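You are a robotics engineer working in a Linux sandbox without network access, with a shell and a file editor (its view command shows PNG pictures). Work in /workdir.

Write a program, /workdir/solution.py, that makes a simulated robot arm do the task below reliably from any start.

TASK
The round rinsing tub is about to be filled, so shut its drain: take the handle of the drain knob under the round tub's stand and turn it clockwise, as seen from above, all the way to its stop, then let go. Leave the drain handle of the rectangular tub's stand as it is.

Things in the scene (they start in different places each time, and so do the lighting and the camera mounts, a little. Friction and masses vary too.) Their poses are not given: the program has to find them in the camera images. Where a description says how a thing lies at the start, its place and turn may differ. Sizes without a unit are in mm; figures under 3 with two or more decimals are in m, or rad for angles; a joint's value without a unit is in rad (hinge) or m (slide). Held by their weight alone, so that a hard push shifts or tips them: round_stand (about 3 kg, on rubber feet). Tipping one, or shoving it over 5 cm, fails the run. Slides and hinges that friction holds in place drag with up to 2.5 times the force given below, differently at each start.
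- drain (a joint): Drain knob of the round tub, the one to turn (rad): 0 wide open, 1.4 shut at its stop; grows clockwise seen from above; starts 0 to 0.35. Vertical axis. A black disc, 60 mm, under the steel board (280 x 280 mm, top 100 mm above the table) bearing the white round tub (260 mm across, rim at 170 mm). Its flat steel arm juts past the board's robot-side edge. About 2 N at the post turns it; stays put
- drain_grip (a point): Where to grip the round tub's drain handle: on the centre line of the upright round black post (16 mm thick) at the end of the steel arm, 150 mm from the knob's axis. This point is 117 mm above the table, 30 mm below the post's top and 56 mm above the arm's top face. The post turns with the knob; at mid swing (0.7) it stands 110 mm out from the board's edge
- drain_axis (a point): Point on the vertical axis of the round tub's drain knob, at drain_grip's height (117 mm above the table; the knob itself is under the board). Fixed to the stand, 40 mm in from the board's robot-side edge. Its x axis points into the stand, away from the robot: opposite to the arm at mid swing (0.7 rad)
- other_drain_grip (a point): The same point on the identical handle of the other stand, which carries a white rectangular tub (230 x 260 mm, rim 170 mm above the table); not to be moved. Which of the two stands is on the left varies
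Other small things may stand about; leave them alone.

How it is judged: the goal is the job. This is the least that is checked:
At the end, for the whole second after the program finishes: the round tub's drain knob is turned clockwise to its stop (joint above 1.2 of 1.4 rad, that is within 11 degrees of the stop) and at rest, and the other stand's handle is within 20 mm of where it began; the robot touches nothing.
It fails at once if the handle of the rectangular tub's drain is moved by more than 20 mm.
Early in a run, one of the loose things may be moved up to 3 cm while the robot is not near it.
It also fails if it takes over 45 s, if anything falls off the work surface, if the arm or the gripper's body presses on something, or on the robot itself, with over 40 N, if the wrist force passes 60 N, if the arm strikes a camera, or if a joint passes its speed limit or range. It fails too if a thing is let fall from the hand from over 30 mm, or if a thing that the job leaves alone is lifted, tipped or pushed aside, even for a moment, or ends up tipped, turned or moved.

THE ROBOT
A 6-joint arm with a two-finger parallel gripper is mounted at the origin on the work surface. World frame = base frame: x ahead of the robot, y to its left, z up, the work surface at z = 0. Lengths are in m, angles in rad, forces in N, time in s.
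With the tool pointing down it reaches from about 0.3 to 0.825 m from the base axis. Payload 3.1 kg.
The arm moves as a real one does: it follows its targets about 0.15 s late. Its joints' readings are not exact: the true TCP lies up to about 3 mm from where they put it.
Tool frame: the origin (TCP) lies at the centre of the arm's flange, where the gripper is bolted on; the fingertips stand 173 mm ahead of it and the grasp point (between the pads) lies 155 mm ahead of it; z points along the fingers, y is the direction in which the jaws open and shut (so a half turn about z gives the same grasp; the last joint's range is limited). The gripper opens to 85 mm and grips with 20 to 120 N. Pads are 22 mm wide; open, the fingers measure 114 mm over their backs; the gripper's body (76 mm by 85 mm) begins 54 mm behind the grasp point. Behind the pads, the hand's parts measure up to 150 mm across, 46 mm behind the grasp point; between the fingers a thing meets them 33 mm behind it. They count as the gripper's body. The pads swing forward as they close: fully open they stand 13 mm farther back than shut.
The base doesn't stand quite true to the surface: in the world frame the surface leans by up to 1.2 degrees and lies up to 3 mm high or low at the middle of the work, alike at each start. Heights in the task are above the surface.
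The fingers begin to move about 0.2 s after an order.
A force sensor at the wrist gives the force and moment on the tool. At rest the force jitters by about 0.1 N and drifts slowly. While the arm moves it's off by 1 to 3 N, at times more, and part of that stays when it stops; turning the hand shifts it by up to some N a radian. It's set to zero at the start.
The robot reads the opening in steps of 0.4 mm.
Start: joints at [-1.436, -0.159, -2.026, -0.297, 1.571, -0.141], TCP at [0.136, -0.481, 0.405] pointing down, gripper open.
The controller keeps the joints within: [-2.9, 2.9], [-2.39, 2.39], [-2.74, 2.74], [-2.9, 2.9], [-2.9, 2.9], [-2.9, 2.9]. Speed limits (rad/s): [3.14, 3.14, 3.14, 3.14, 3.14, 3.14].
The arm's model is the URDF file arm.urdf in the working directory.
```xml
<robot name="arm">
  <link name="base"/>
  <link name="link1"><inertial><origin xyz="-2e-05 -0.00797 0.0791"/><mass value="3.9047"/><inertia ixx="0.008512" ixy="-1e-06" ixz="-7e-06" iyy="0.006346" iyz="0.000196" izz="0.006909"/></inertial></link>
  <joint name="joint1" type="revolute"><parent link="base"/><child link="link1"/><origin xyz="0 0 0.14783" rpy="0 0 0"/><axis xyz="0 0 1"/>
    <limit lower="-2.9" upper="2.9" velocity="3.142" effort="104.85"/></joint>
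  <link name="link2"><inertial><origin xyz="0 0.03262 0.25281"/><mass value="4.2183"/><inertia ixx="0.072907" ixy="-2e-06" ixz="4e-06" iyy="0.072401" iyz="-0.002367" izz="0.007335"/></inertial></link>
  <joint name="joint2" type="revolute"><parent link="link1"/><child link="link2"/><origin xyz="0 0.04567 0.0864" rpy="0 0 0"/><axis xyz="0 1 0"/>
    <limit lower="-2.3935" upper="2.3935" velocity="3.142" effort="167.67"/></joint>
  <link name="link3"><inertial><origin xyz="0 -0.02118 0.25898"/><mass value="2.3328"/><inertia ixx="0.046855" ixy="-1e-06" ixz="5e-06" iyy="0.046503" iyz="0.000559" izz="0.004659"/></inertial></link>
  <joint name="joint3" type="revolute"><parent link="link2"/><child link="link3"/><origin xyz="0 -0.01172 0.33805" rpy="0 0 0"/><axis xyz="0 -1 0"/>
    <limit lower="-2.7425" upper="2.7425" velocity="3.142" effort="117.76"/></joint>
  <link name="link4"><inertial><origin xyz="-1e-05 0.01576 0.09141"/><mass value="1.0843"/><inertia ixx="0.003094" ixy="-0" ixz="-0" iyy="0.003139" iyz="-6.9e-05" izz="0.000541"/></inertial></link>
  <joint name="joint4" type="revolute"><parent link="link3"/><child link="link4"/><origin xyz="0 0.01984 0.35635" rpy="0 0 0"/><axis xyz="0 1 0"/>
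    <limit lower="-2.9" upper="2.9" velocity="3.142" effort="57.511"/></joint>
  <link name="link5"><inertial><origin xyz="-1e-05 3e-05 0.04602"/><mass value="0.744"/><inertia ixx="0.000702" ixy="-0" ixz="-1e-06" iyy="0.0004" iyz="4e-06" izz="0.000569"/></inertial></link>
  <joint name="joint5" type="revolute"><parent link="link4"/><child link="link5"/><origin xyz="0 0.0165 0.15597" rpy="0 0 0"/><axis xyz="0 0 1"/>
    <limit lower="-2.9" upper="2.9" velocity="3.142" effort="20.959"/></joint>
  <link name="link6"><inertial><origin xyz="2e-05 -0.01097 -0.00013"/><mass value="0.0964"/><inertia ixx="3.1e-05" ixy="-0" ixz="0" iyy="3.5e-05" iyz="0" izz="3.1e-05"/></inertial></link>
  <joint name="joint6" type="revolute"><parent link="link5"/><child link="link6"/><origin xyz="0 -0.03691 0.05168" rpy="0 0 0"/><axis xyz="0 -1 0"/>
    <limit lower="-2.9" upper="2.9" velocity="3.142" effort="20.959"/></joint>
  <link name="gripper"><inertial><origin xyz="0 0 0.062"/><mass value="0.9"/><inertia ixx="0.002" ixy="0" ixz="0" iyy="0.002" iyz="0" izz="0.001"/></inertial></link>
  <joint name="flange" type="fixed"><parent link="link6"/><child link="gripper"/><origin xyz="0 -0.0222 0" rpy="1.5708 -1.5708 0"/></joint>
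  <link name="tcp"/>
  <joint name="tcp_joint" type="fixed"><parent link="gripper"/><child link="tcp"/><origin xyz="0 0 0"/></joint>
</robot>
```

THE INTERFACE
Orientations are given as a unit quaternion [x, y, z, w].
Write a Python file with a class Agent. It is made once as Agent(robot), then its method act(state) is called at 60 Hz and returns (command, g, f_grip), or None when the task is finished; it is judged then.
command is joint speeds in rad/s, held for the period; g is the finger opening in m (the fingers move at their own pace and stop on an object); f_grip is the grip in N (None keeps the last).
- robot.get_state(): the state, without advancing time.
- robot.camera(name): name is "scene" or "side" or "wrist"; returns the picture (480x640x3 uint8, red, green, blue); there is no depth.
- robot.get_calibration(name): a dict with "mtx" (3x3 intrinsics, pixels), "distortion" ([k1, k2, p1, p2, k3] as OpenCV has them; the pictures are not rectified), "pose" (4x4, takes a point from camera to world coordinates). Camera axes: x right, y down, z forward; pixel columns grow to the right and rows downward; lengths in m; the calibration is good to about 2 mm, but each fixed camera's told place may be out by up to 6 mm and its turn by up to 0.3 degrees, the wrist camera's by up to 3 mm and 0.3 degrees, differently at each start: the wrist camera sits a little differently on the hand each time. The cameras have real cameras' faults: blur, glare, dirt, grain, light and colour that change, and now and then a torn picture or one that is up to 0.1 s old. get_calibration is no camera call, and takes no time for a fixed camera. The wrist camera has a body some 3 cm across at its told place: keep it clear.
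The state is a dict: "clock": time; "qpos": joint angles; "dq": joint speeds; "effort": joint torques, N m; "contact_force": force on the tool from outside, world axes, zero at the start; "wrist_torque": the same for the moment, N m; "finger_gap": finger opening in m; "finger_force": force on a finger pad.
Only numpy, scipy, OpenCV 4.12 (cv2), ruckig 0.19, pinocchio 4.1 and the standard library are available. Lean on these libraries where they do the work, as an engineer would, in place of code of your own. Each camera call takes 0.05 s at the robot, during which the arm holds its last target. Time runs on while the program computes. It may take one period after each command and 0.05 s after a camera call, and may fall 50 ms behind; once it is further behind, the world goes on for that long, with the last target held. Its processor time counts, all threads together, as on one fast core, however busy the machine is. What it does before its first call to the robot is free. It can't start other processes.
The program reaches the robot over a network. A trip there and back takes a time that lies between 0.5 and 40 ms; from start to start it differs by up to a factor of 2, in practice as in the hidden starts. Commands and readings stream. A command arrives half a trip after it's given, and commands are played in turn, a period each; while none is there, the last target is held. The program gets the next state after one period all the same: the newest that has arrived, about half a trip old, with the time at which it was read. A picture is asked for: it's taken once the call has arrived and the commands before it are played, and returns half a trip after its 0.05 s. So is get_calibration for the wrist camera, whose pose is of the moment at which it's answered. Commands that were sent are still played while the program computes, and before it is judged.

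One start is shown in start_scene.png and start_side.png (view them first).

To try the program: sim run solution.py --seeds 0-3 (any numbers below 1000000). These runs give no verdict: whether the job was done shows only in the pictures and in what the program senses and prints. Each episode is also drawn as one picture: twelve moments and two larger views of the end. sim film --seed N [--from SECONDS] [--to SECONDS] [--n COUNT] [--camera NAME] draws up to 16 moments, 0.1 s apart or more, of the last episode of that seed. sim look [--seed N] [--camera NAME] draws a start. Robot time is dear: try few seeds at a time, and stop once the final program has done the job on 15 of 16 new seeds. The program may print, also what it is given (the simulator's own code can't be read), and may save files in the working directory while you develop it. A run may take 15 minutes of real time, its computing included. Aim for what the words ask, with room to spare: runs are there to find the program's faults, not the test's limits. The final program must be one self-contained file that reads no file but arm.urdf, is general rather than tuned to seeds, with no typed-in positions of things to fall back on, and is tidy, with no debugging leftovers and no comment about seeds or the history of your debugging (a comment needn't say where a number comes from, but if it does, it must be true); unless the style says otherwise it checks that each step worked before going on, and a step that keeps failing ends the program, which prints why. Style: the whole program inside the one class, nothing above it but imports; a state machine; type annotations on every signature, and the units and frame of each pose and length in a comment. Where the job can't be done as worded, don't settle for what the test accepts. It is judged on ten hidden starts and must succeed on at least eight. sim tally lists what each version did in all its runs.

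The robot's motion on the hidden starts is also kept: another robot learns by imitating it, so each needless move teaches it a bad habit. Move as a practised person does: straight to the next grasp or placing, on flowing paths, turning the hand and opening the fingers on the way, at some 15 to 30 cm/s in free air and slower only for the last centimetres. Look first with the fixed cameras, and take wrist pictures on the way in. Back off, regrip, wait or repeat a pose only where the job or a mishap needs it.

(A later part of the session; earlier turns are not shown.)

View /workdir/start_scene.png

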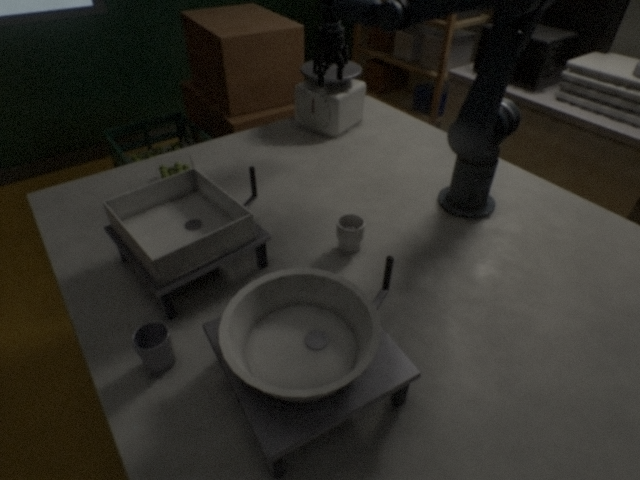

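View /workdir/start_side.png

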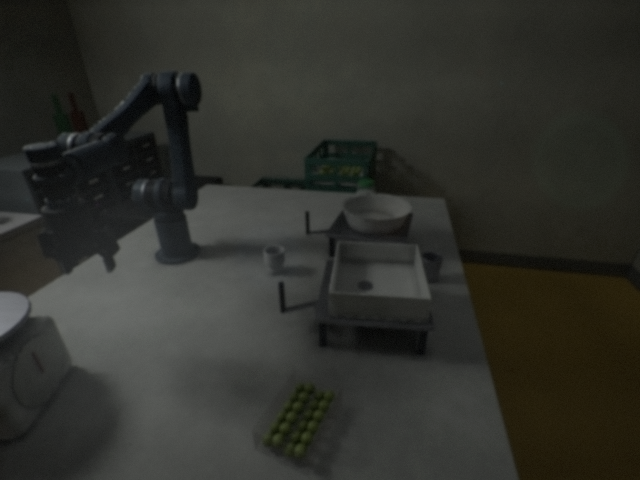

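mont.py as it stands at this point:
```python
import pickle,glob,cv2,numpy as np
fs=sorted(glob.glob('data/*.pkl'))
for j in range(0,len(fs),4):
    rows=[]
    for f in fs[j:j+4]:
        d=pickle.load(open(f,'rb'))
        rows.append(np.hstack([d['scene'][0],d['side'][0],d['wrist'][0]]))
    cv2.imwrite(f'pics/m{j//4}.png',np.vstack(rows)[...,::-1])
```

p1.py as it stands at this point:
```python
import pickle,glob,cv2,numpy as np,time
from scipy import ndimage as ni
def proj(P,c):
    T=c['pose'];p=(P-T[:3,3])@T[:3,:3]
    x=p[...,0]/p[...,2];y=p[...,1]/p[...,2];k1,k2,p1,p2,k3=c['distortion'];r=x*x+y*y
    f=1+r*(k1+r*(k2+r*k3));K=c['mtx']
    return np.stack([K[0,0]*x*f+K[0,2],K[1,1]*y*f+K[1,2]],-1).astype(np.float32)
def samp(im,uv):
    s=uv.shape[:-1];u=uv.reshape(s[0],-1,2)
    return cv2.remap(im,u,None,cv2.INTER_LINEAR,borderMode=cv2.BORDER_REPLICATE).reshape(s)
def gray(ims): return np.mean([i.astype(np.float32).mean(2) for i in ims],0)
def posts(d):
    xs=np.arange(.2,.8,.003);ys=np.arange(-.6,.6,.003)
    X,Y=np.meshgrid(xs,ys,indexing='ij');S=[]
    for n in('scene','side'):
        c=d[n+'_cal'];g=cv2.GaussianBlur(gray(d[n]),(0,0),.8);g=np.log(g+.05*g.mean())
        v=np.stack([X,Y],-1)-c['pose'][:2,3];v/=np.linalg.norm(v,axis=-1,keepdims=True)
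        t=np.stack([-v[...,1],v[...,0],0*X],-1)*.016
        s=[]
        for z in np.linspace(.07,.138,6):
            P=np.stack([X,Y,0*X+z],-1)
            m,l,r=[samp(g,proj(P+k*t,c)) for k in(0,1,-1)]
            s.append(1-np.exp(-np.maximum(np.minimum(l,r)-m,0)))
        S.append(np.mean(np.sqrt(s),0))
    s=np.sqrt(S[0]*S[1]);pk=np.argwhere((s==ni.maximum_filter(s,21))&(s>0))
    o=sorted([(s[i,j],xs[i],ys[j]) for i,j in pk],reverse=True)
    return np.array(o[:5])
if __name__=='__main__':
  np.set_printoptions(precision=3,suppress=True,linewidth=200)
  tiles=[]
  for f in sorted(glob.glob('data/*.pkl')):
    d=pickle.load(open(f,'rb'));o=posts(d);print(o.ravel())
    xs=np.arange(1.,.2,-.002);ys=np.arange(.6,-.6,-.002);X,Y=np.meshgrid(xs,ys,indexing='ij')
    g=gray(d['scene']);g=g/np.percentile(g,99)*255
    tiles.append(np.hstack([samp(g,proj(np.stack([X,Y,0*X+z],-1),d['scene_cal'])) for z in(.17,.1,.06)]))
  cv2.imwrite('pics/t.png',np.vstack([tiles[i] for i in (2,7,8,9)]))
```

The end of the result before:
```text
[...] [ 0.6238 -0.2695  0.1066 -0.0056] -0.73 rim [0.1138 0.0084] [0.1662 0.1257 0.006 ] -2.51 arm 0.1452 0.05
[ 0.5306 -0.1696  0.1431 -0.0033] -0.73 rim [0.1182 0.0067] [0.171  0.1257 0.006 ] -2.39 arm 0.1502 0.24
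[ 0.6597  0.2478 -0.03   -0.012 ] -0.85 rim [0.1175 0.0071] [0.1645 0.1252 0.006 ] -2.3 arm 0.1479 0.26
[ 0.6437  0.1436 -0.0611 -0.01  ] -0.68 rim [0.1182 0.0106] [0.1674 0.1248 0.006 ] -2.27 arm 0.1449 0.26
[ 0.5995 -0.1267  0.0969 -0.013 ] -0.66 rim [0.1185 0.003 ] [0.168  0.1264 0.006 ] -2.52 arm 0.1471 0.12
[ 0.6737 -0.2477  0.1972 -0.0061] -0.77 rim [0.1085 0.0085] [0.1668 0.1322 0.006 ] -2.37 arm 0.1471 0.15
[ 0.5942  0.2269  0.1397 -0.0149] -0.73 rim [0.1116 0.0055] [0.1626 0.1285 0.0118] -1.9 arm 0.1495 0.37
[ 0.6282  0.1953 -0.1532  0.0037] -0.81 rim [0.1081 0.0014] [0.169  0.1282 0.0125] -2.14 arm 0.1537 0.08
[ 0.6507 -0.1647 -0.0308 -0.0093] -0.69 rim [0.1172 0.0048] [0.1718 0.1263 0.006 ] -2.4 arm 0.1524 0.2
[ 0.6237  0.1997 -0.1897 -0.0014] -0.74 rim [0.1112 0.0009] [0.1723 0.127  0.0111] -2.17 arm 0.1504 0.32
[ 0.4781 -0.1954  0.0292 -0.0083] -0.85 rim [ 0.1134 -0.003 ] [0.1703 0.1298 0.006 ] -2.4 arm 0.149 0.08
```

```bash
cd /workdir; cat > solution.py <<'E'
import numpy as np
import cv2
import pinocchio as pin
from dataclasses import dataclass, replace
from enum import Enum, auto
from typing import Any, Callable
from ruckig import InputParameter, OutputParameter, Ruckig, Synchronization
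from scipy.interpolate import BSpline
from scipy.ndimage import maximum_filter
from scipy.optimize import differential_evolution


class Agent:
    """Shuts the round tub's drain: finds the handle's post, grips it from above, turns it to its stop.

    Lengths are in m, angles in rad, forces in N, times in s, in the world frame unless stated.
    A hand pose is [x, y, z, heading]: the grasp point, fingers down, and the direction about
    world z of the hand's camera side. A handle pose is [x, y, z, heading]: the point of the table
    under the post, and the direction from the post to the knob's axis. The stand frame has its
    origin on the table under the knob's axis, x into the stand and z up.
    """

    class Phase(Enum):
        LOOK = auto()
        APPROACH = auto()
        GRIP = auto()
        TURN = auto()
        UNLOAD = auto()
        RELEASE = auto()
        LIFT = auto()
        DONE = auto()

    @dataclass
    class View:
        """A picture, prepared for matching."""
        pose: np.ndarray  # 4x4, camera to world, m
        mtx: np.ndarray  # 3x3 intrinsics, pixels
        distortion: np.ndarray
        shade: np.ndarray  # log of the brightness
        slope: np.ndarray  # gradient of shade along columns and rows, per pixel

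    class Ramp:
        """Jerk-limited motion of a few coordinates (m or rad) to a target that may change."""

        def __init__(self, dt: float, speed: list[float], accel: list[float]) -> None:
            n = len(speed)
            self.generator, self.inp, self.out = Ruckig(n, dt), InputParameter(n), OutputParameter(n)
            self.inp.current_position = self.inp.target_position = [0.0] * n
            self.inp.max_velocity, self.inp.max_acceleration = speed, accel
            self.inp.max_jerk = [8.0 * a for a in accel]
            self.inp.synchronization = Synchronization.No
            self.position = np.zeros(n)

        def step(self, target: list[float], speed: list[float] | None = None) -> np.ndarray:
            self.inp.target_position = target
            if speed is not None:
                self.inp.max_velocity = speed
            self.generator.update(self.inp, self.out)
            self.out.pass_to_input(self.inp)
            self.position = np.array(self.out.new_position)
            return self.position

    DT = 1 / 60  # s

    # The stand, in the stand frame (m; heights above the table).
    LEVER = 0.150  # knob's axis to the post
    MID_SWING, STOP = 0.7, 1.4  # knob angles, rad
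    POST_RADIUS, POST_FOOT, POST_TOP = 0.008, 0.061, 0.147
    ARM_HALF_WIDTH = 0.009
    BOARD_X, BOARD_HALF, BOARD_TOP, BOARD_UNDERSIDE = 0.100, 0.140, 0.100, 0.092
    TUB_X, RIM_HEIGHT, RIM_RADII = 0.112, 0.170, (0.130, 0.119)
    OTHER_TUB_HALF = (0.115, 0.130)

    # The hand (m).
    GRASP_DEPTH = 0.155  # flange to grasp point, along tool z
    GRIP_HEIGHT = 0.127  # grasp point above the table: the palm stays 13 mm clear of the post's top
    GATE_HEIGHT = 0.180  # grasp point above the table with the fingertips still clear of the post
    TRAVEL_HEIGHT = 0.250  # grasp point above the table, clear of tubs and posts
    OPENING = 0.056
    GRIP_FORCE = 20.0  # N

    def __init__(self, robot: Any) -> None:
        self.robot = robot
        self.model = pin.buildModelFromUrdf("arm.urdf")
        self.data = self.model.createData()
        self.tcp = self.model.getFrameId("tcp")

    # ------------------------------------------------------------------ vision

    def _view(self, pictures: list[np.ndarray], calibration: dict, blur: float) -> View:
        """Merges pictures from one camera; blur is in pixels."""
        grey = np.mean([cv2.cvtColor(p, cv2.COLOR_RGB2GRAY) for p in pictures], axis=0, dtype=np.float32)
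        grey = cv2.GaussianBlur(grey, (0, 0), blur)
        shade = np.log(grey + np.float32(0.1 * grey.mean() + 0.1))
        slope = cv2.merge([cv2.Sobel(shade, -1, 1, 0, scale=1 / 8), cv2.Sobel(shade, -1, 0, 1, scale=1 / 8)])
        return self.View(np.array(calibration["pose"]), np.array(calibration["mtx"]),
                         np.ravel(calibration["distortion"]), shade, slope)

    @staticmethod
    def _project(view: View, points: np.ndarray) -> np.ndarray:
        """World points (..., 3) to pixels (..., 2); much faster in bulk than cv2.projectPoints."""
        local = (points - view.pose[:3, 3]).astype(np.float32) @ view.pose[:3, :3].astype(np.float32)
        x, y = local[..., 0] / local[..., 2], local[..., 1] / local[..., 2]
        k1, k2, p1, p2, k3 = view.distortion.tolist()
        (fx, _, cx), (_, fy, cy), _ = view.mtx.tolist()
        r2 = x * x + y * y
        radial = 1 + r2 * (k1 + r2 * (k2 + r2 * k3))
        return np.stack([fx * (x * radial + 2 * p1 * x * y + p2 * (r2 + 2 * x * x)) + cx,
                         fy * (y * radial + 2 * p2 * x * y + p1 * (r2 + 2 * y * y)) + cy], axis=-1)

    @staticmethod
    def _place(points: np.ndarray, poses: np.ndarray) -> np.ndarray:
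        """Points (..., 3) of a body, at each of its world poses (n, 4) [x, y, z, yaw]: (n, ..., 3)."""
        x, y, z, yaw = poses.T.reshape(4, -1, *[1] * (points.ndim - 1))
        c, s = np.cos(yaw), np.sin(yaw)
        return np.stack([x + c * points[..., 0] - s * points[..., 1],
                         y + s * points[..., 0] + c * points[..., 1], z + points[..., 2]], axis=-1)

    @staticmethod
    def _line(start: tuple, end: tuple, count: int) -> np.ndarray:
        """Edge elements (count, 2, 3) on a line: each is a point and a second one 1 mm further on."""
        points = np.linspace(start, end, 2 * count + 1)[1::2]
        along = np.subtract(end, start)
        return np.stack([points, points + 0.001 * along / np.linalg.norm(along)], axis=1)

    @staticmethod
    def _arc(x: float, z: float, radius: float, angles: np.ndarray) -> np.ndarray:
        """Edge elements on a level circle about (x, 0, z), running anticlockwise."""
        a = np.stack([angles, angles + 0.001 / radius], axis=1)
        return np.stack([x + radius * np.cos(a), radius * np.sin(a), np.full_like(a, z)], axis=-1)

    def _rectangle(self, x: float, z: float, half_x: float, half_y: float) -> np.ndarray:
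        """Edge elements on a level rectangle about (x, 0, z), running anticlockwise."""
        corners = [(x + i * half_x, j * half_y, z) for i, j in ((1, 1), (-1, 1), (-1, -1), (1, -1))]
        return np.vstack([self._line(corners[i - 1], corners[i], 12) for i in range(4)])

    def _edge_match(self, view: View, edges: np.ndarray, poses: np.ndarray, dark_left: bool = False) -> np.ndarray:
        """How well (at most 1) the picture shows a body's edge elements, for each pose (n, 4)."""
        pixels = self._project(view, self._place(edges, poses))
        along = pixels[:, :, 1] - pixels[:, :, 0]
        ax, ay = along[..., 0], along[..., 1]
        slope = cv2.remap(view.slope, np.ascontiguousarray(pixels[:, :, 0]), None, cv2.INTER_LINEAR)
        gx, gy = slope[..., 0], slope[..., 1]
        across = gy * ax - gx * ay
        match = (across if dark_left else np.abs(across)) - np.abs(gx * ax + gy * ay)
        return np.mean(match / ((np.hypot(gx, gy) + 0.03) * (np.hypot(ax, ay) + 1e-6)), axis=1)

    def _post_match(self, view: View, handles: np.ndarray) -> np.ndarray:
        """Match of the post's dark outline for each handle pose."""
        r, low, high = self.POST_RADIUS, self.POST_FOOT, self.POST_TOP
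        outline = np.vstack([self._line((0, -r, low), (0, -r, high), 8),
                             self._arc(0, high, r, np.linspace(-1.1, 1.1, 6)),
                             self._line((0, r, high), (0, r, low), 8),
                             self._arc(0, low, r, np.pi + np.linspace(-0.9, 0.9, 4))])
        bearing = np.arctan2(handles[:, 1] - view.pose[1, 3], handles[:, 0] - view.pose[0, 3])
        return self._edge_match(view, outline, np.c_[handles[:, :3], bearing], dark_left=True)

    def _arm_match(self, view: View, handles: np.ndarray) -> np.ndarray:
        """Match of the sides of the handle's flat arm for each handle pose."""
        sides = [self._line((0.015, y, self.POST_FOOT), (0.105, y, self.POST_FOOT), 10)
                 for y in (-self.ARM_HALF_WIDTH, self.ARM_HALF_WIDTH)]
        return self._edge_match(view, np.vstack(sides), handles)

    def _stand_poses(self, handles: np.ndarray, yaws: np.ndarray) -> np.ndarray:
        """World poses [x, y, z, yaw] of the stand frame for handle poses (n, 4)."""
        return np.c_[self._place(np.array([self.LEVER, 0.0, 0.0]), handles), yaws]

    def _board_edges(self, view: View, stand: np.ndarray) -> np.ndarray:
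        """The board's edge elements (stand frame) that face the camera or lie on top, unless behind the tub."""
        eye = pin.rpy.rpyToMatrix(0, 0, stand[3]).T @ (view.pose[:3, 3] - stand[:3])
        top, under = (self._rectangle(self.BOARD_X, z, self.BOARD_HALF, self.BOARD_HALF)
                      for z in (self.BOARD_TOP, self.BOARD_UNDERSIDE))
        facing = np.cross(eye - under[:, 0], under[:, 1] - under[:, 0])[:, 2] > 0
        edges = np.vstack([top, under[facing]])
        rays = eye - edges[:, 0]
        at_rim = edges[:, 0] + rays * (self.RIM_HEIGHT - edges[:, 0, 2:]) / rays[:, 2:]
        return edges[np.hypot(at_rim[:, 0] - self.TUB_X, at_rim[:, 1]) > self.RIM_RADII[0]]

    def _round_rim(self) -> np.ndarray:
        angles = np.linspace(0, 2 * np.pi, 32, endpoint=False)
        return np.vstack([self._arc(self.TUB_X, self.RIM_HEIGHT, r, angles) for r in self.RIM_RADII])

    @staticmethod
    def _maximise(score: Callable, centre: np.ndarray, reach: list[float], rounds: int) -> tuple[np.ndarray, float]:
        """Best parameters within centre +- reach, and their score; score takes one row per candidate."""
        best = differential_evolution(lambda p: -score(p.T), np.c_[centre - reach, centre + reach], x0=centre,
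                                      popsize=10, maxiter=rounds, tol=0, mutation=(0.4, 0.8), recombination=0.9,
                                      polish=False, vectorized=True, updating="deferred", rng=0)
        return best.x, -best.fun

    def _find_posts(self, views: list[View]) -> np.ndarray:
        """World [x, y] of the two places in reach where all views show an upright dark bar."""
        x, y = np.meshgrid(np.arange(0.2, 0.8, 0.004), np.arange(-0.65, 0.65, 0.004), indexing="ij")
        spots = np.c_[x.ravel(), y.ravel(), np.zeros(x.size)]
        probes = np.array([[[0, side * 2 * self.POST_RADIUS, z] for side in (-1, 0, 1)]
                           for z in np.linspace(self.POST_FOOT + 0.012, self.POST_TOP - 0.012, 4)])
        score = np.ones(x.size)
        for view in views:
            bearing = np.arctan2(spots[:, 1] - view.pose[1, 3], spots[:, 0] - view.pose[0, 3])
            pixels = self._project(view, self._place(probes, np.c_[spots, bearing])).reshape(len(x), -1, 2)
            shade = cv2.remap(view.shade, pixels, None, cv2.INTER_LINEAR).reshape(x.size, -1, 3)
            darker = np.maximum(np.minimum(shade[..., 0], shade[..., 2]) - shade[..., 1], 0)
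            score *= np.sqrt(1 - np.exp(-darker)).mean(axis=1)
        peaks = np.flatnonzero(score == maximum_filter(score.reshape(x.shape), 31).ravel())
        return spots[peaks[np.argsort(-score[peaks])[:2]], :2]

    def _tub_matches(self, views: list[View], post: np.ndarray) -> tuple[np.ndarray, float, float]:
        """Best [heading, yaw] for a round tub's stand behind a post, its rim's match, and a rectangular rim's."""
        yaw, angle = (g.ravel() for g in np.meshgrid(np.arange(-0.8, 0.8, 0.035), np.arange(-0.1, 1.5, 0.05)))
        heading = yaw + self.MID_SWING - angle
        stands = self._stand_poses(np.c_[np.tile([*post, 0.0], (len(yaw), 1)), heading], yaw)
        board, round_rim, other_rim = (
            np.mean([self._edge_match(view, edges, stands) for view in views], axis=0)
            for edges in (self._rectangle(self.BOARD_X, self.BOARD_TOP, self.BOARD_HALF, self.BOARD_HALF),
                          self._round_rim(), self._rectangle(self.TUB_X, self.RIM_HEIGHT, *self.OTHER_TUB_HALF)))
        i, j = np.argmax(board + round_rim), np.argmax(board + other_rim)
        return np.array([heading[i], yaw[i]]), round_rim[i], other_rim[j]

    def _fit_stand(self, views: list[View], guess: np.ndarray) -> tuple[np.ndarray, float]:
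        """Refines [handle pose, stand's yaw], with the height mismatch between the two cameras left free."""
        stand = self._stand_poses(guess[None, :4], guess[4:])[0]
        boards, rim = [self._board_edges(view, stand) for view in views], self._round_rim()

        def score(p: np.ndarray) -> np.ndarray:
            total = np.zeros(len(p))
            for view, board, sign in zip(views, boards, (1, -1)):
                handles = p[:, :4] + sign * np.outer(p[:, 5], [0, 0, 1, 0])
                stands = self._stand_poses(handles, p[:, 4])
                total += (self._edge_match(view, board, stands) + self._edge_match(view, rim, stands)
                          + 0.5 * self._post_match(view, handles) + 0.3 * self._arm_match(view, handles))
            return total

        best, match = self._maximise(score, np.r_[guess, 0.0], [0.01, 0.01, 0.015, 0.25, 0.15, 0.008], 40)
        return best[:5], match
E
cat > p4.py <<'E'
import pickle,glob,cv2,numpy as np,time
from solution import Agent
np.set_printoptions(precision=3,suppress=True,linewidth=200)
A=Agent(None);tiles=[]
for f in sorted(glob.glob('data/*.pkl')):
    d=pickle.load(open(f,'rb'));t=time.process_time()
    V=[A._view(d[n][:2],d[n+'_cal'],1.0) for n in('scene','side')]
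    P=A._find_posts(V);t1=time.process_time();M=[A._tub_matches(V,p) for p in P];t2=time.process_time()
    i=int(np.argmax([m[1]-m[2] for m in M]));g=np.r_[P[i],0,M[i][0]];b,s=A._fit_stand(V,g);t3=time.process_time()
    print(np.array([*M[i][1:],*M[1-i][1:]]),g,b,round(b[4]+.7-b[3],2),round(s,2),np.diff([t,t1,t2,t3]))
    st=A._stand_poses(b[None,:4],b[4:]);row=[]
    for v,n in zip(V,('scene','side')):
        g=np.mean(d[n],axis=(0,3));m=A._project(v,st[0,:3]+[.04,0,.1]);k=880*np.linalg.norm(v.pose[:3,3]-st[0,:3])/v.mtx[0,0]
        T=np.array([[k,0,240-m[0]*k],[0,k,200-m[1]*k]])
        im=cv2.warpAffine(g,T,(480,400),flags=cv2.INTER_CUBIC);im=cv2.cvtColor(np.clip(im/np.percentile(im,99)*250,0,255).astype(np.uint8),cv2.COLOR_GRAY2BGR)
        pts=np.vstack([A._place(np.vstack([A._board_edges(v,st[0]),A._round_rim()])[:,0],st)[0],A._place(np.array([[0,0,.147],[0,0,.061],[.04,0,.061],[.08,0,.061]]),b[None,:4])[0]])
        for u in A._project(v,pts): cv2.circle(im,tuple((T@[*u,1]).round().astype(int).tolist()),1,(0,0,255),-1)
        row.append(im)
    tiles.append(np.hstack(row))
cv2.imwrite('pics/t.png',np.vstack([np.hstack(tiles[i:i+2]) for i in range(2,10,2)]))
E
OMP_NUM_THREADS=1 OPENBLAS_NUM_THREADS=1 python p4.py
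```

View /workdir/pics/t.png

```text
[0.413 0.199 0.135 0.429] [0.508 0.242 0.    0.81  0.11 ] [0.507 0.244 0.001 0.765 0.137] 0.07 2.4 [0.533 0.492 0.685]
[0.435 0.22  0.219 0.298] [ 0.544 -0.334  0.     0.595  0.145] [ 0.544 -0.333 -0.008  0.548  0.141] 0.29 3.25 [0.335 0.48  0.693]
[0.47  0.258 0.172 0.477] [ 0.508  0.178  0.     0.315 -0.135] [ 0.508  0.178 -0.004  0.401 -0.208] 0.09 2.91 [0.343 0.466 0.573]
[0.512 0.223 0.147 0.378] [ 0.52 -0.37  0.    0.81  0.11] [ 0.519 -0.369 -0.003  0.807  0.125] 0.02 3.18 [0.339 0.505 0.659]
[0.538 0.183 0.137 0.439] [ 0.408 -0.254  0.     0.63   0.18 ] [ 0.41  -0.253 -0.     0.619  0.17 ] 0.25 2.95 [0.359 0.483 0.663]
[0.475 0.214 0.145 0.532] [ 0.524  0.19   0.     0.42  -0.03 ] [ 0.523  0.189 -0.003  0.44  -0.061] 0.2 2.95 [0.32 0.3  0.56]
[0.47  0.254 0.141 0.506] [ 0.508  0.09   0.     0.385 -0.065] [ 0.508  0.087 -0.001  0.426 -0.063] 0.21 2.69 [0.261 0.371 0.543]
[0.531 0.218 0.173 0.41 ] [ 0.484 -0.218  0.     0.66   0.11 ] [ 0.486 -0.221 -0.002  0.693  0.096] 0.1 2.92 [0.335 0.356 0.441]
[0.491 0.169 0.134 0.464] [ 0.568 -0.35   0.     0.815  0.215] [ 0.567 -0.349 -0.005  0.777  0.214] 0.14 3.16 [0.225 0.293 0.459]
[0.282 0.131 0.116 0.444] [0.46  0.158 0.    0.495 0.145] [ 0.46   0.157 -0.008  0.497  0.127] 0.33 2.63 [0.278 0.322 0.446]
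[0.438 0.193 0.13  0.595] [ 0.488  0.126  0.     0.465 -0.135] [ 0.49   0.126 -0.003  0.46  -0.179] 0.06 2.96 [0.255 0.311 0.438]
[0.456 0.205 0.21  0.343] [ 0.512 -0.234  0.     0.47  -0.03 ] [ 0.515 -0.233 -0.     0.46  -0.031] 0.21 2.95 [0.231 0.319 0.411]
[0.475 0.273 0.115 0.43 ] [ 0.476  0.17   0.     0.195 -0.205] [ 0.476  0.172 -0.     0.177 -0.198] 0.32 2.95 [0.251 0.4   0.418]
[0.534 0.252 0.144 0.475] [ 0.36  -0.286  0.     0.64   0.04 ] [ 0.358 -0.286 -0.002  0.623  0.011] 0.09 3.07 [0.22  0.334 0.455]
```

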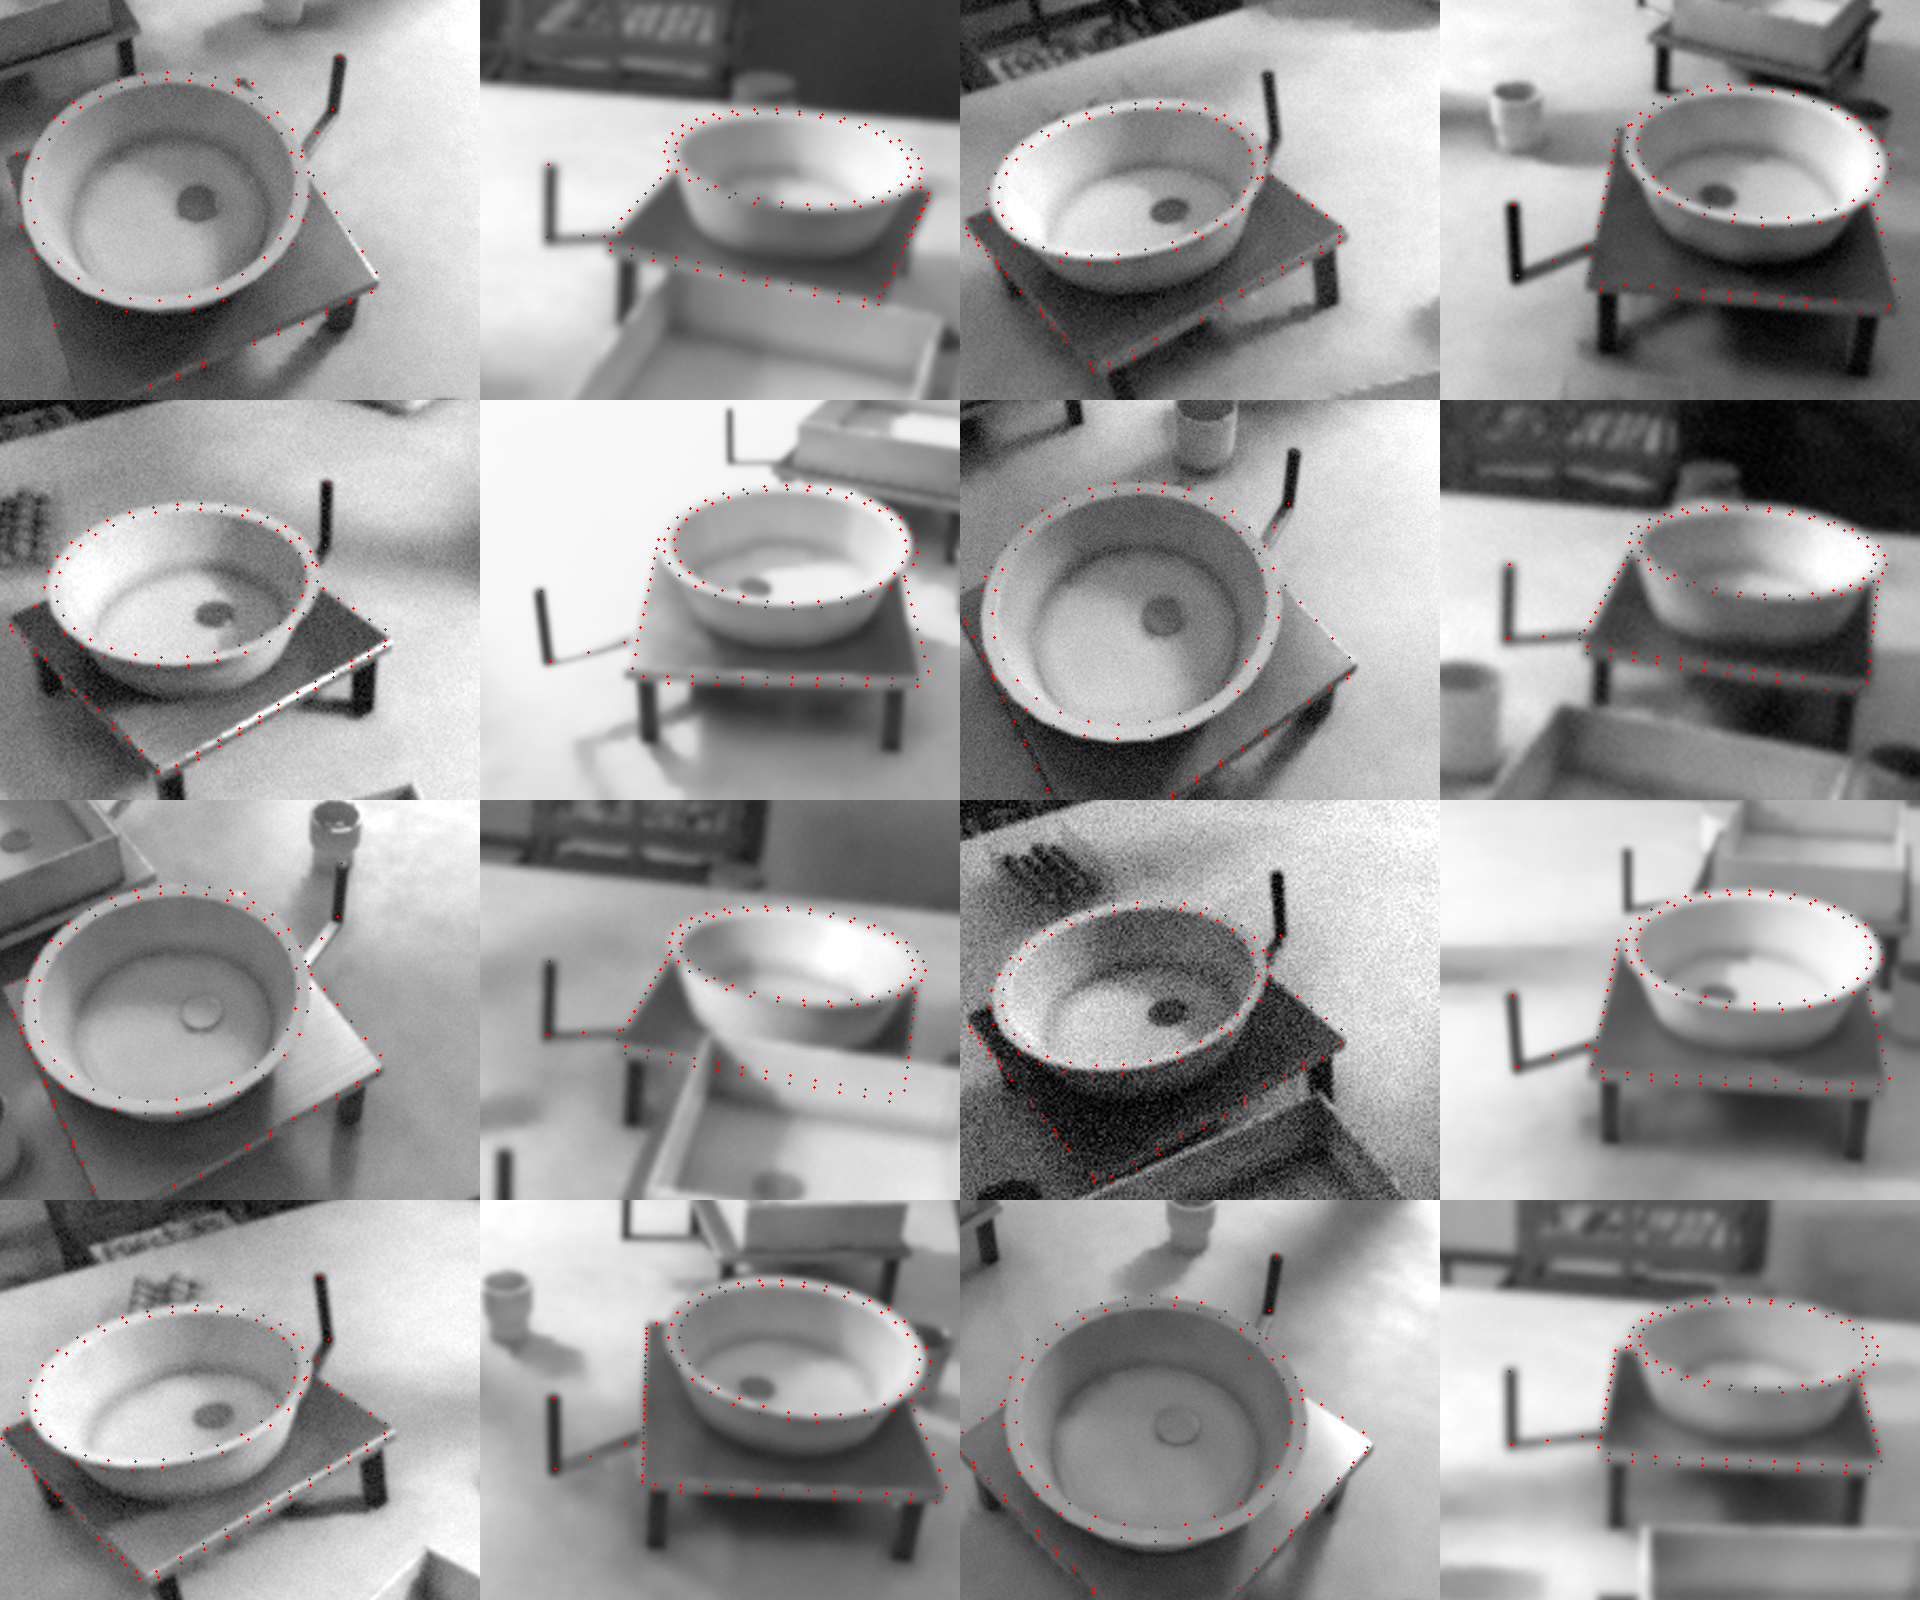

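```bash
cd /workdir; cat > edit.py <<'E'
s=open('solution.py').read()
def between(a,b,new):
    global s
    i=s.index(a);j=s.index(b,i);s=s[:i]+new+s[j:]
between('        pose: np.ndarray  # 4x4, camera','        shade:','''        eye: np.ndarray  # the camera's place, world, m
        projection: np.ndarray  # 3x4, world point (m) to pixel of the rectified picture
''')
between('    def _view(','    @staticmethod\n    def _line','''    def _view(self, camera: str, pictures: list[np.ndarray], pose: np.ndarray, blur: float) -> View:
        """Merges and rectifies a camera's pictures; pose is camera to world (4x4), blur is in pixels."""
        mtx, maps = self.lenses[camera]
        grey = np.mean([cv2.cvtColor(p, cv2.COLOR_RGB2GRAY) for p in pictures], axis=0, dtype=np.float32)
        grey = cv2.GaussianBlur(cv2.remap(grey, *maps, cv2.INTER_LINEAR, borderMode=cv2.BORDER_REPLICATE), (0, 0), blur)
        shade = cv2.log(grey + np.float32(0.1 * grey.mean() + 0.1))
        slope = cv2.merge([cv2.Sobel(shade, -1, 1, 0, scale=1 / 8), cv2.Sobel(shade, -1, 0, 1, scale=1 / 8)])
        return self.View(pose[:3, 3], mtx @ np.linalg.inv(pose)[:3], shade, slope)

    def _calibrate(self, camera: str) -> np.ndarray:
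        """Stores a camera's lens and returns its pose (4x4, camera to world)."""
        told = self.robot.get_calibration(camera)
        mtx = np.array(told["mtx"])
        self.lenses[camera] = mtx, cv2.initUndistortRectifyMap(
            mtx, np.array(told["distortion"]), None, mtx, (640, 480), cv2.CV_16SC2)
        return np.array(told["pose"])

    @staticmethod
    def _project(view: View, points: np.ndarray, poses: np.ndarray) -> tuple[np.ndarray, np.ndarray]:
        """Pixel columns and rows (n, m) of a body's points (m, 3) at each world pose (n, 4) [x, y, z, yaw]."""
        c, s = np.cos(poses[:, 3:]), np.sin(poses[:, 3:])
        px, py, pz, p0 = view.projection.T
        matrices = np.stack([c * px + s * py, c * py - s * px, np.broadcast_to(pz, (len(poses), 3)),
                             poses[:, :3] @ view.projection[:, :3].T + p0], dtype=np.float32).T
        u, v, w = matrices @ np.vstack([points.T, np.ones(len(points))], dtype=np.float32)
        return u / w, v / w

''')
between('        pixels = self._project(view, self._place(edges','    def _post_match','''        u, v = self._project(view, np.vstack([edges[:, 0], edges[:, 1]]), poses)
        n = len(edges)
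        du, dv = u[:, n:] - u[:, :n], v[:, n:] - v[:, :n]
        gu, gv = cv2.split(cv2.remap(view.slope, u[:, :n], v[:, :n], cv2.INTER_LINEAR))
        across = gv * du - gu * dv
        match = (across if dark_left else np.abs(across)) - np.abs(gu * du + gv * dv)
        return np.mean(match / ((cv2.magnitude(gu, gv) + 0.03) * (cv2.magnitude(du, dv) + 1e-6)), axis=1)

    @staticmethod
    def _facing_away(view: View, places: np.ndarray) -> np.ndarray:
        """Poses [x, y, z, yaw] at world places (n, 3), with x pointing away from the camera."""
        return np.c_[places, np.arctan2(places[:, 1] - view.eye[1], places[:, 0] - view.eye[0])]

''')
between('    def _post_match','    def _stand_poses','''    def _post_match(self, view: View, handles: np.ndarray) -> np.ndarray:
        """Match of the post's dark outline for each handle pose."""
        return self._edge_match(view, self.post_edges, self._facing_away(view, handles[:, :3]), dark_left=True)

''')
s=s.replace("np.c_[self._place(np.array([self.LEVER, 0.0, 0.0]), handles), yaws]","np.c_[handles[:, :3] + self.LEVER * self._unit(handles[:, 3]), yaws]")
s=s.replace("(view.pose[:3, 3] - stand[:3])","(view.eye - stand[:3])")
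between('    def _round_rim','    @staticmethod\n    def _maximise','')
s=s.replace("self._round_rim()","self.rim_edges").replace("self._arm_match(view, handles)","self._edge_match(view, self.arm_edges, handles)")
s=s.replace("boards, rim = [self._board_edges(view, stand) for view in views], self.rim_edges","boards = [self._board_edges(view, stand) for view in views]")
between("                total += (self._edge","            return total","""                total += (self._edge_match(view, board, stands) + self._edge_match(view, self.rim_edges, stands)
                          + 0.5 * self._post_match(view, handles)
                          + 0.3 * self._edge_match(view, self.arm_edges, handles))
""")
between('        x, y = np.meshgrid(np.arange(0.2','            darker =','''        x, y = np.meshgrid(np.arange(0.2, 0.8, 0.005), np.arange(-0.65, 0.65, 0.005), indexing="ij")
        spots = np.c_[x.ravel(), y.ravel(), np.zeros(x.size)]
        probes = np.array([[0, side * 2 * self.POST_RADIUS, z] for side in (-1, 0, 1)
                           for z in np.linspace(self.POST_FOOT + 0.012, self.POST_TOP - 0.012, 4)])
        score = np.ones(x.size)
        for view in views:
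            u, v = self._project(view, probes, self._facing_away(view, spots))
            right, middle, left = np.hsplit(cv2.remap(view.shade, u, v, cv2.INTER_LINEAR), 3)
''')
s=s.replace("np.minimum(shade[..., 0], shade[..., 2]) - shade[..., 1]","np.minimum(left, right) - middle").replace("x.shape), 31)","x.shape), 25)")
between('        self.tcp = self.model','    def _view(','''        self.tcp = self.model.getFrameId("tcp")

        r, low, high = self.POST_RADIUS, self.POST_FOOT, self.POST_TOP
        self.post_edges = np.vstack([  # the outline seen from -x and above, dark on its left
            self._line((0, -r, low), (0, -r, high), 8), self._arc(0, high, r, np.linspace(-1.1, 1.1, 6)),
            self._line((0, r, high), (0, r, low), 8), self._arc(0, low, r, np.pi + np.linspace(-0.9, 0.9, 4))])
        self.arm_edges = np.vstack([self._line((0.015, y, low), (0.105, y, low), 10)
                                    for y in (-self.ARM_HALF_WIDTH, self.ARM_HALF_WIDTH)])
        self.rim_edges = np.vstack([self._arc(self.TUB_X, self.RIM_HEIGHT, radius, np.arange(32) * np.pi / 16)
                                    for radius in self.RIM_RADII])
        self.lenses: dict[str, tuple] = {}

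        self.phase, self.since = self.Phase.LOOK, 0.0  # since: clock at the phase's start
        self.attempts = 0
        self.opening = 0.085
        self.state: dict = {}
        self.joints: np.ndarray | None = None  # the joint targets sent so far
        self.target = np.zeros(4)  # hand pose commanded
        self.hand = np.zeros(4)  # hand pose measured
        self.force = np.zeros(3)  # smoothed force on the tool
        self.mount = np.eye(4)  # wrist camera to tool frame

    # ------------------------------------------------------------------ state machine

    def act(self, state: dict) -> tuple[np.ndarray, float, float] | None:
        self.state = state
        self.hand = self._hand_pose(state["qpos"])
        self.force += 0.35 * (state["contact_force"] - self.force)
        if self.joints is None:
            self.joints = np.array(state["qpos"])
            self.target = self.hand.copy()
        if self.phase is not self.Phase.DONE:
            getattr(self, f"_{self.phase.name.lower()}")()
        if self.phase is self.Phase.DONE:
            return None
        return self._joint_speeds(), self.opening, self.GRIP_FORCE

    def _enter(self, phase: Phase) -> None:
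        self.phase, self.since = phase, self.state["clock"]

    def _elapsed(self) -> float:
        return self.state["clock"] - self.since

    def _look(self) -> None:
        """Finds the round tub's stand and handle with the fixed cameras, and plans the way there."""
        views = [self._view(name, [self.robot.camera(name) for _ in range(2)], pose, 1.0)
                 for name, pose in ((name, self._calibrate(name)) for name in ("scene", "side"))]
        self.mount = np.linalg.inv(self._tool(self.robot.get_state()["qpos"]).homogeneous) @ self._calibrate("wrist")
        posts = self._find_posts(views)
        matches = [self._tub_matches(views, post) for post in posts]
        i = int(np.argmax([m[1] - m[2] for m in matches]))
        fit, match = self._fit_stand(views, np.r_[posts[i], 0.0, matches[i][0]])
        self.handle, self.yaw = fit[:4], fit[4]
        self.planned = self.handle.copy()
        self._plan_approach()
        self.state = self.robot.get_state()
        self._enter(self.Phase.APPROACH)

    def _plan_approach(self) -> None:
        """One curve from the hand's pose, clear of the robot's base, that ends straight down on the post."""
        start = self.target
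        over, gate, grip = (self.handle + [0, 0, z, 0] for z in (self.TRAVEL_HEIGHT, 0.19, self.GRIP_HEIGHT))
        middle = (start + over) / 2
        middle[:2] *= max(1.0, 0.42 / np.linalg.norm(middle[:2]))
        near = over + (middle - over) * min(0.5, 0.07 / np.linalg.norm((middle - over)[:3]))
        near[3] = over[3]
        knots = np.r_[[0] * 3, np.linspace(0, 1, 4), [1] * 3]
        self.path = BSpline(knots, np.array([start, middle, near, over, gate, grip]), 3)(np.linspace(0, 1, 600))
        self.marks = np.r_[0, np.cumsum(np.linalg.norm(np.diff(self.path[:, :3], axis=0), axis=1))]
        self.progress = self.Ramp(self.DT, [0.3], [0.6])
        self.shift = self.Ramp(self.DT, [0.1, 0.1, 0.05, 0.6], [0.5, 0.5, 0.3, 3.0])
        self.shots = [0.16, 0.11, 0.07, 0.04, 0.0]
        self.opening = self.OPENING

    def _approach(self) -> None:
        left = self.marks[-1] - self.progress.position[0]
        if self.shots and left <= self.shots[0] + 1e-6:
            self.shots.pop(0)
            self._wrist_look()
        s = self.progress.step([self.marks[-1]], [float(np.clip(0.05 + 1.2 * left, 0.07, 0.3))])[0]
        self.target = (np.array([np.interp(s, self.marks, c) for c in self.path.T])
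                       + self.shift.step(list(self.handle - self.planned)))
        if left < 1e-6 and np.linalg.norm((self.hand - self.target)[:3]) < 0.006:
            self.opening = 0.0
            self.zero = self.force.copy()
            self._enter(self.Phase.GRIP)

    def _wrist_look(self) -> None:
        picture = self.robot.camera("wrist")

    def _grip(self) -> None:
        if self.state["finger_force"] > 8 and self._elapsed() > 0.3:
            self.axis = self.target[:3] + self.LEVER * self._unit(self.target[3])
            self.heading = self.target[3]
            self.sweep = self.heading - (self.yaw + self.MID_SWING - self.STOP)
            self.progress = self.Ramp(self.DT, [0.1], [0.4])
            self.drag = []
            self._enter(self.Phase.TURN)
        elif self._elapsed() > 2.5:
            self._enter(self.Phase.DONE)

    def _turn(self) -> None:
        inward = self._unit(self.hand[3])
        ahead = self._unit(self.hand[3] + np.pi / 2)
        force = self.force - self.zero
        give = np.array([force @ inward, force[2]])
        give = 0.0008 * self.DT * (give - np.clip(give, -2.0, 2.0))
        self.axis += give[0] * inward + [0, 0, give[1]]
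        left = self.LEVER * self.sweep - self.progress.position[0]
        s = self.progress.step([self.LEVER * (self.sweep + 0.2)], [float(np.clip(3.0 * (left - 0.008), 0.018, 0.13))])[0]
        heading = self.heading - s / self.LEVER
        self.target = np.r_[self.axis - self.LEVER * self._unit(heading), heading]
        if -force @ ahead > 10 or left < -0.029:
            self._enter(self.Phase.UNLOAD)

    def _unload(self) -> None:
        if self._elapsed() > 0.3:
            self.opening = self.OPENING
            self._enter(self.Phase.RELEASE)

    def _release(self) -> None:
        if self.state["finger_gap"] > 0.03:
            self.progress = self.Ramp(self.DT, [0.2], [0.8])
            self.base = self.target.copy()
            self._enter(self.Phase.LIFT)

    def _lift(self) -> None:
        self.target = self.base + [0, 0, self.progress.step([0.09])[0], 0]
        if self.hand[2] > self.base[2] + 0.085:
            self._enter(self.Phase.DONE)

    # ------------------------------------------------------------------ kinematics

    @staticmethod
    def _unit(heading: float | np.ndarray) -> np.ndarray:
        """Level unit vectors (..., 3) at the given headings."""
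        return np.stack([np.cos(heading), np.sin(heading), np.zeros_like(heading)], axis=-1)

    def _tool(self, joints: np.ndarray) -> pin.SE3:
        """Tool frame to world."""
        pin.framesForwardKinematics(self.model, self.data, np.asarray(joints))
        return self.data.oMf[self.tcp].copy()

    def _hand_pose(self, joints: np.ndarray) -> np.ndarray:
        tool = self._tool(joints)
        side = self.CAMERA_SIDE * tool.rotation[:, 0]
        return np.r_[tool.act(np.array([0, 0, self.GRASP_DEPTH])), np.arctan2(side[1], side[0])]

    def _joint_speeds(self) -> np.ndarray:
        """Joint speeds (rad/s) that bring the joint targets to the commanded hand pose in one period."""
        x, z = self.CAMERA_SIDE * self._unit(self.target[3]), np.array([0.0, 0.0, -1.0])
        tool = self._tool(self.joints)
        error = np.r_[self.target[:3] - self.GRASP_DEPTH * z - tool.translation,
                      pin.log3(np.c_[x, np.cross(z, x), z] @ tool.rotation.T)]
        jacobian = pin.computeFrameJacobian(self.model, self.data, self.joints, self.tcp, pin.LOCAL_WORLD_ALIGNED)
        speeds = np.linalg.solve(jacobian.T @ jacobian + 1e-6 * np.eye(6), jacobian.T @ error) / self.DT
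        speeds /= max(1.0, np.abs(speeds).max() / 2.0)
        joints = np.clip(self.joints + speeds * self.DT,
                         self.model.lowerPositionLimit + 0.05, self.model.upperPositionLimit - 0.05)
        speeds, self.joints = (joints - self.joints) / self.DT, joints
        return speeds

    # ------------------------------------------------------------------ vision

''')
s=s.replace("    OPENING = 0.056","    CAMERA_SIDE = 1.0\n    OPENING = 0.056")
open('solution.py','w').write(s)
E
python edit.py
cat > p4.py <<'E'
import pickle,glob,cv2,numpy as np,time
from solution import Agent
np.set_printoptions(precision=3,suppress=True,linewidth=200)
class R:
    def get_calibration(s,n): return d[n+'_cal']
A=Agent(R())
for f in sorted(glob.glob('data/*.pkl')):
    d=pickle.load(open(f,'rb'));t=time.process_time()
    V=[A._view(n,d[n][:2],A._calibrate(n),1.0) for n in('scene','side')]
    P=A._find_posts(V);t1=time.process_time();M=[A._tub_matches(V,p) for p in P];t2=time.process_time()
    i=int(np.argmax([m[1]-m[2] for m in M]));g=np.r_[P[i],0,M[i][0]];b,s=A._fit_stand(V,g);t3=time.process_time()
    print(np.array([*M[i][1:],*M[1-i][1:]]),g,b,round(b[4]+.7-b[3],2),round(s,2),np.diff([t,t1,t2,t3]))
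T=A._tool(d['st']['qpos']).homogeneous;print(T,np.linalg.inv(T)@d['wrist_cal']['pose'],sep='\n')
E
OMP_NUM_THREADS=1 OPENBLAS_NUM_THREADS=1 python p4.py
```

```text
[0.42  0.203 0.126 0.497] [0.505 0.245 0.    0.76  0.11 ] [ 0.504  0.241 -0.001  0.813  0.098] -0.01 2.34 [0.182 0.048 0.271]
[0.433 0.219 0.221 0.36 ] [ 0.545 -0.335  0.     0.595  0.145] [ 0.545 -0.334 -0.008  0.562  0.142] 0.28 3.25 [0.133 0.047 0.261]
[0.425 0.232 0.13  0.461] [ 0.51   0.18   0.     0.395 -0.205] [ 0.508  0.177 -0.005  0.389 -0.216] 0.09 2.87 [0.128 0.046 0.259]
[0.511 0.225 0.172 0.383] [ 0.52 -0.37  0.    0.81  0.11] [ 0.519 -0.37  -0.003  0.808  0.126] 0.02 3.18 [0.141 0.048 0.265]
[0.554 0.205 0.107 0.405] [ 0.41  -0.255  0.     0.63   0.18 ] [ 0.409 -0.254 -0.002  0.63   0.163] 0.23 2.93 [0.16  0.049 0.266]
[0.459 0.207 0.146 0.556] [ 0.525  0.19   0.     0.42  -0.03 ] [ 0.523  0.191 -0.003  0.414 -0.033] 0.25 2.94 [0.156 0.048 0.267]
[0.512 0.262 0.131 0.488] [ 0.51  0.09  0.    0.45 -0.1 ] [ 0.508  0.088 -0.001  0.424 -0.068] 0.21 2.69 [0.153 0.051 0.24 ]
[0.509 0.217 0.201 0.377] [ 0.485 -0.22   0.     0.675  0.075] [ 0.485 -0.222 -0.002  0.7    0.057] 0.06 2.89 [0.142 0.043 0.246]
[0.492 0.196 0.146 0.451] [ 0.565 -0.35   0.     0.75   0.25 ] [ 0.568 -0.349 -0.004  0.796  0.225] 0.13 3.17 [0.142 0.047 0.216]
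[0.293 0.12  0.117 0.475] [0.46  0.16  0.    0.495 0.145] [ 0.461  0.157 -0.009  0.497  0.144] 0.35 2.64 [0.146 0.047 0.208]
[0.475 0.201 0.133 0.619] [ 0.49  0.13  0.    0.48 -0.17] [ 0.49   0.126 -0.003  0.457 -0.181] 0.06 2.95 [0.136 0.04  0.208]
[0.496 0.223 0.215 0.306] [ 0.515 -0.235  0.     0.47  -0.03 ] [ 0.515 -0.233 -0.     0.46  -0.031] 0.21 2.92 [0.148 0.046 0.232]
[0.476 0.28  0.122 0.438] [ 0.475  0.17   0.     0.18  -0.17 ] [ 0.476  0.172 -0.001  0.179 -0.199] 0.32 2.94 [0.148 0.052 0.226]
[0.537 0.254 0.146 0.478] [ 0.36  -0.285  0.     0.64   0.04 ] [ 0.36  -0.284 -0.002  0.646  0.019] 0.07 3.09 [0.135 0.045 0.232]
[[ 0.272 -0.962 -0.     0.136]
 [-0.962 -0.272  0.02  -0.48 ]
 [-0.019 -0.005 -1.     0.397]
 [ 0.     0.     0.     1.   ]]
[[ 0.    -0.954 -0.301  0.077]
 [ 1.    -0.     0.002 -0.02 ]
 [-0.002 -0.301  0.954  0.032]
 [ 0.     0.     0.     1.   ]]
```

```bash
cd /workdir; mkdir -p logs; python - <<'E'
s=open('solution.py').read()
s=s.replace("    CAMERA_SIDE = 1.0\n","").replace("self.CAMERA_SIDE * ","")
open('solution.py','w').write(s)
E
cat > tail.txt <<'E'


import pickle, time
class Rec:
    def __init__(s, r, log): s.r, s.log = r, log
    def get_state(s): return s.r.get_state()
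    def get_calibration(s, n):
        c = s.r.get_calibration(n); s.log['cal'][n] = c; return c
    def camera(s, n):
        a = s.r.get_state(); p = s.r.camera(n); b = s.r.get_state()
        s.log['pics'].append((n, p, a, b)); return p
Base = Agent
class Agent(Base):
    def __init__(s, robot):
        s.log = dict(cal={}, pics=[], rows=[]); super().__init__(Rec(robot, s.log))
    def act(s, st):
        ph = s.phase
        out = super().act(st)
        s.log['rows'].append(dict(st=st, ph=s.phase.name, target=s.target.copy(), hand=s.hand.copy(), q=s.joints.copy(), handle=getattr(s,'handle',np.zeros(4)).copy()))
        if ph is not s.phase: print(round(st['clock'],2), s.phase.name, s.hand.round(4), getattr(s,'handle',np.zeros(4)).round(4), round(getattr(s,'yaw',0),3), s.force.round(1), round(st['finger_gap'],4))
        if out is None:
            s.log.update(mount=s.mount, yaw=getattr(s,'yaw',0))
            n = f'/workdir/logs/{time.time_ns()}.pkl'; pickle.dump(s.log, open(n, 'wb')); print(n)
        return out
E
cat solution.py tail.txt > dev.py; sim run dev.py --seeds 0-1
```

```text
seed 0: stopped at 45.00 s: out of time (45.0 s, 0.09 s of it while the program computed)
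  peaks (forces smoothed over 0.04 s; joint_speed as a share of its limit): {'wrist_N': 2.57, 'joint_speed': 0.25}
  printed:
    0.0 APPROACH [ 0.1362 -0.4774  0.2419 -1.2949] [ 0.5038  0.2404 -0.001   0.8121] 0.098 [0. 0. 0.] 0.0855
seed 1: stopped at 45.00 s: out of time (45.0 s, 0.08 s of it while the program computed)
  peaks (forces smoothed over 0.04 s; joint_speed as a share of its limit): {'wrist_N': 2.4, 'joint_speed': 0.34}
  printed:
    0.0 APPROACH [ 0.1362 -0.4774  0.2419 -1.2949] [ 0.5452 -0.3343 -0.0075  0.5636] 0.142 [0. 0. 0.] 0.0855
seed 0 drawn, picture: /workdir/pics/film_16_0.png
seed 1 drawn, picture: /workdir/pics/film_16_1.png
2 run
```

View /workdir/pics/film_16_0.png

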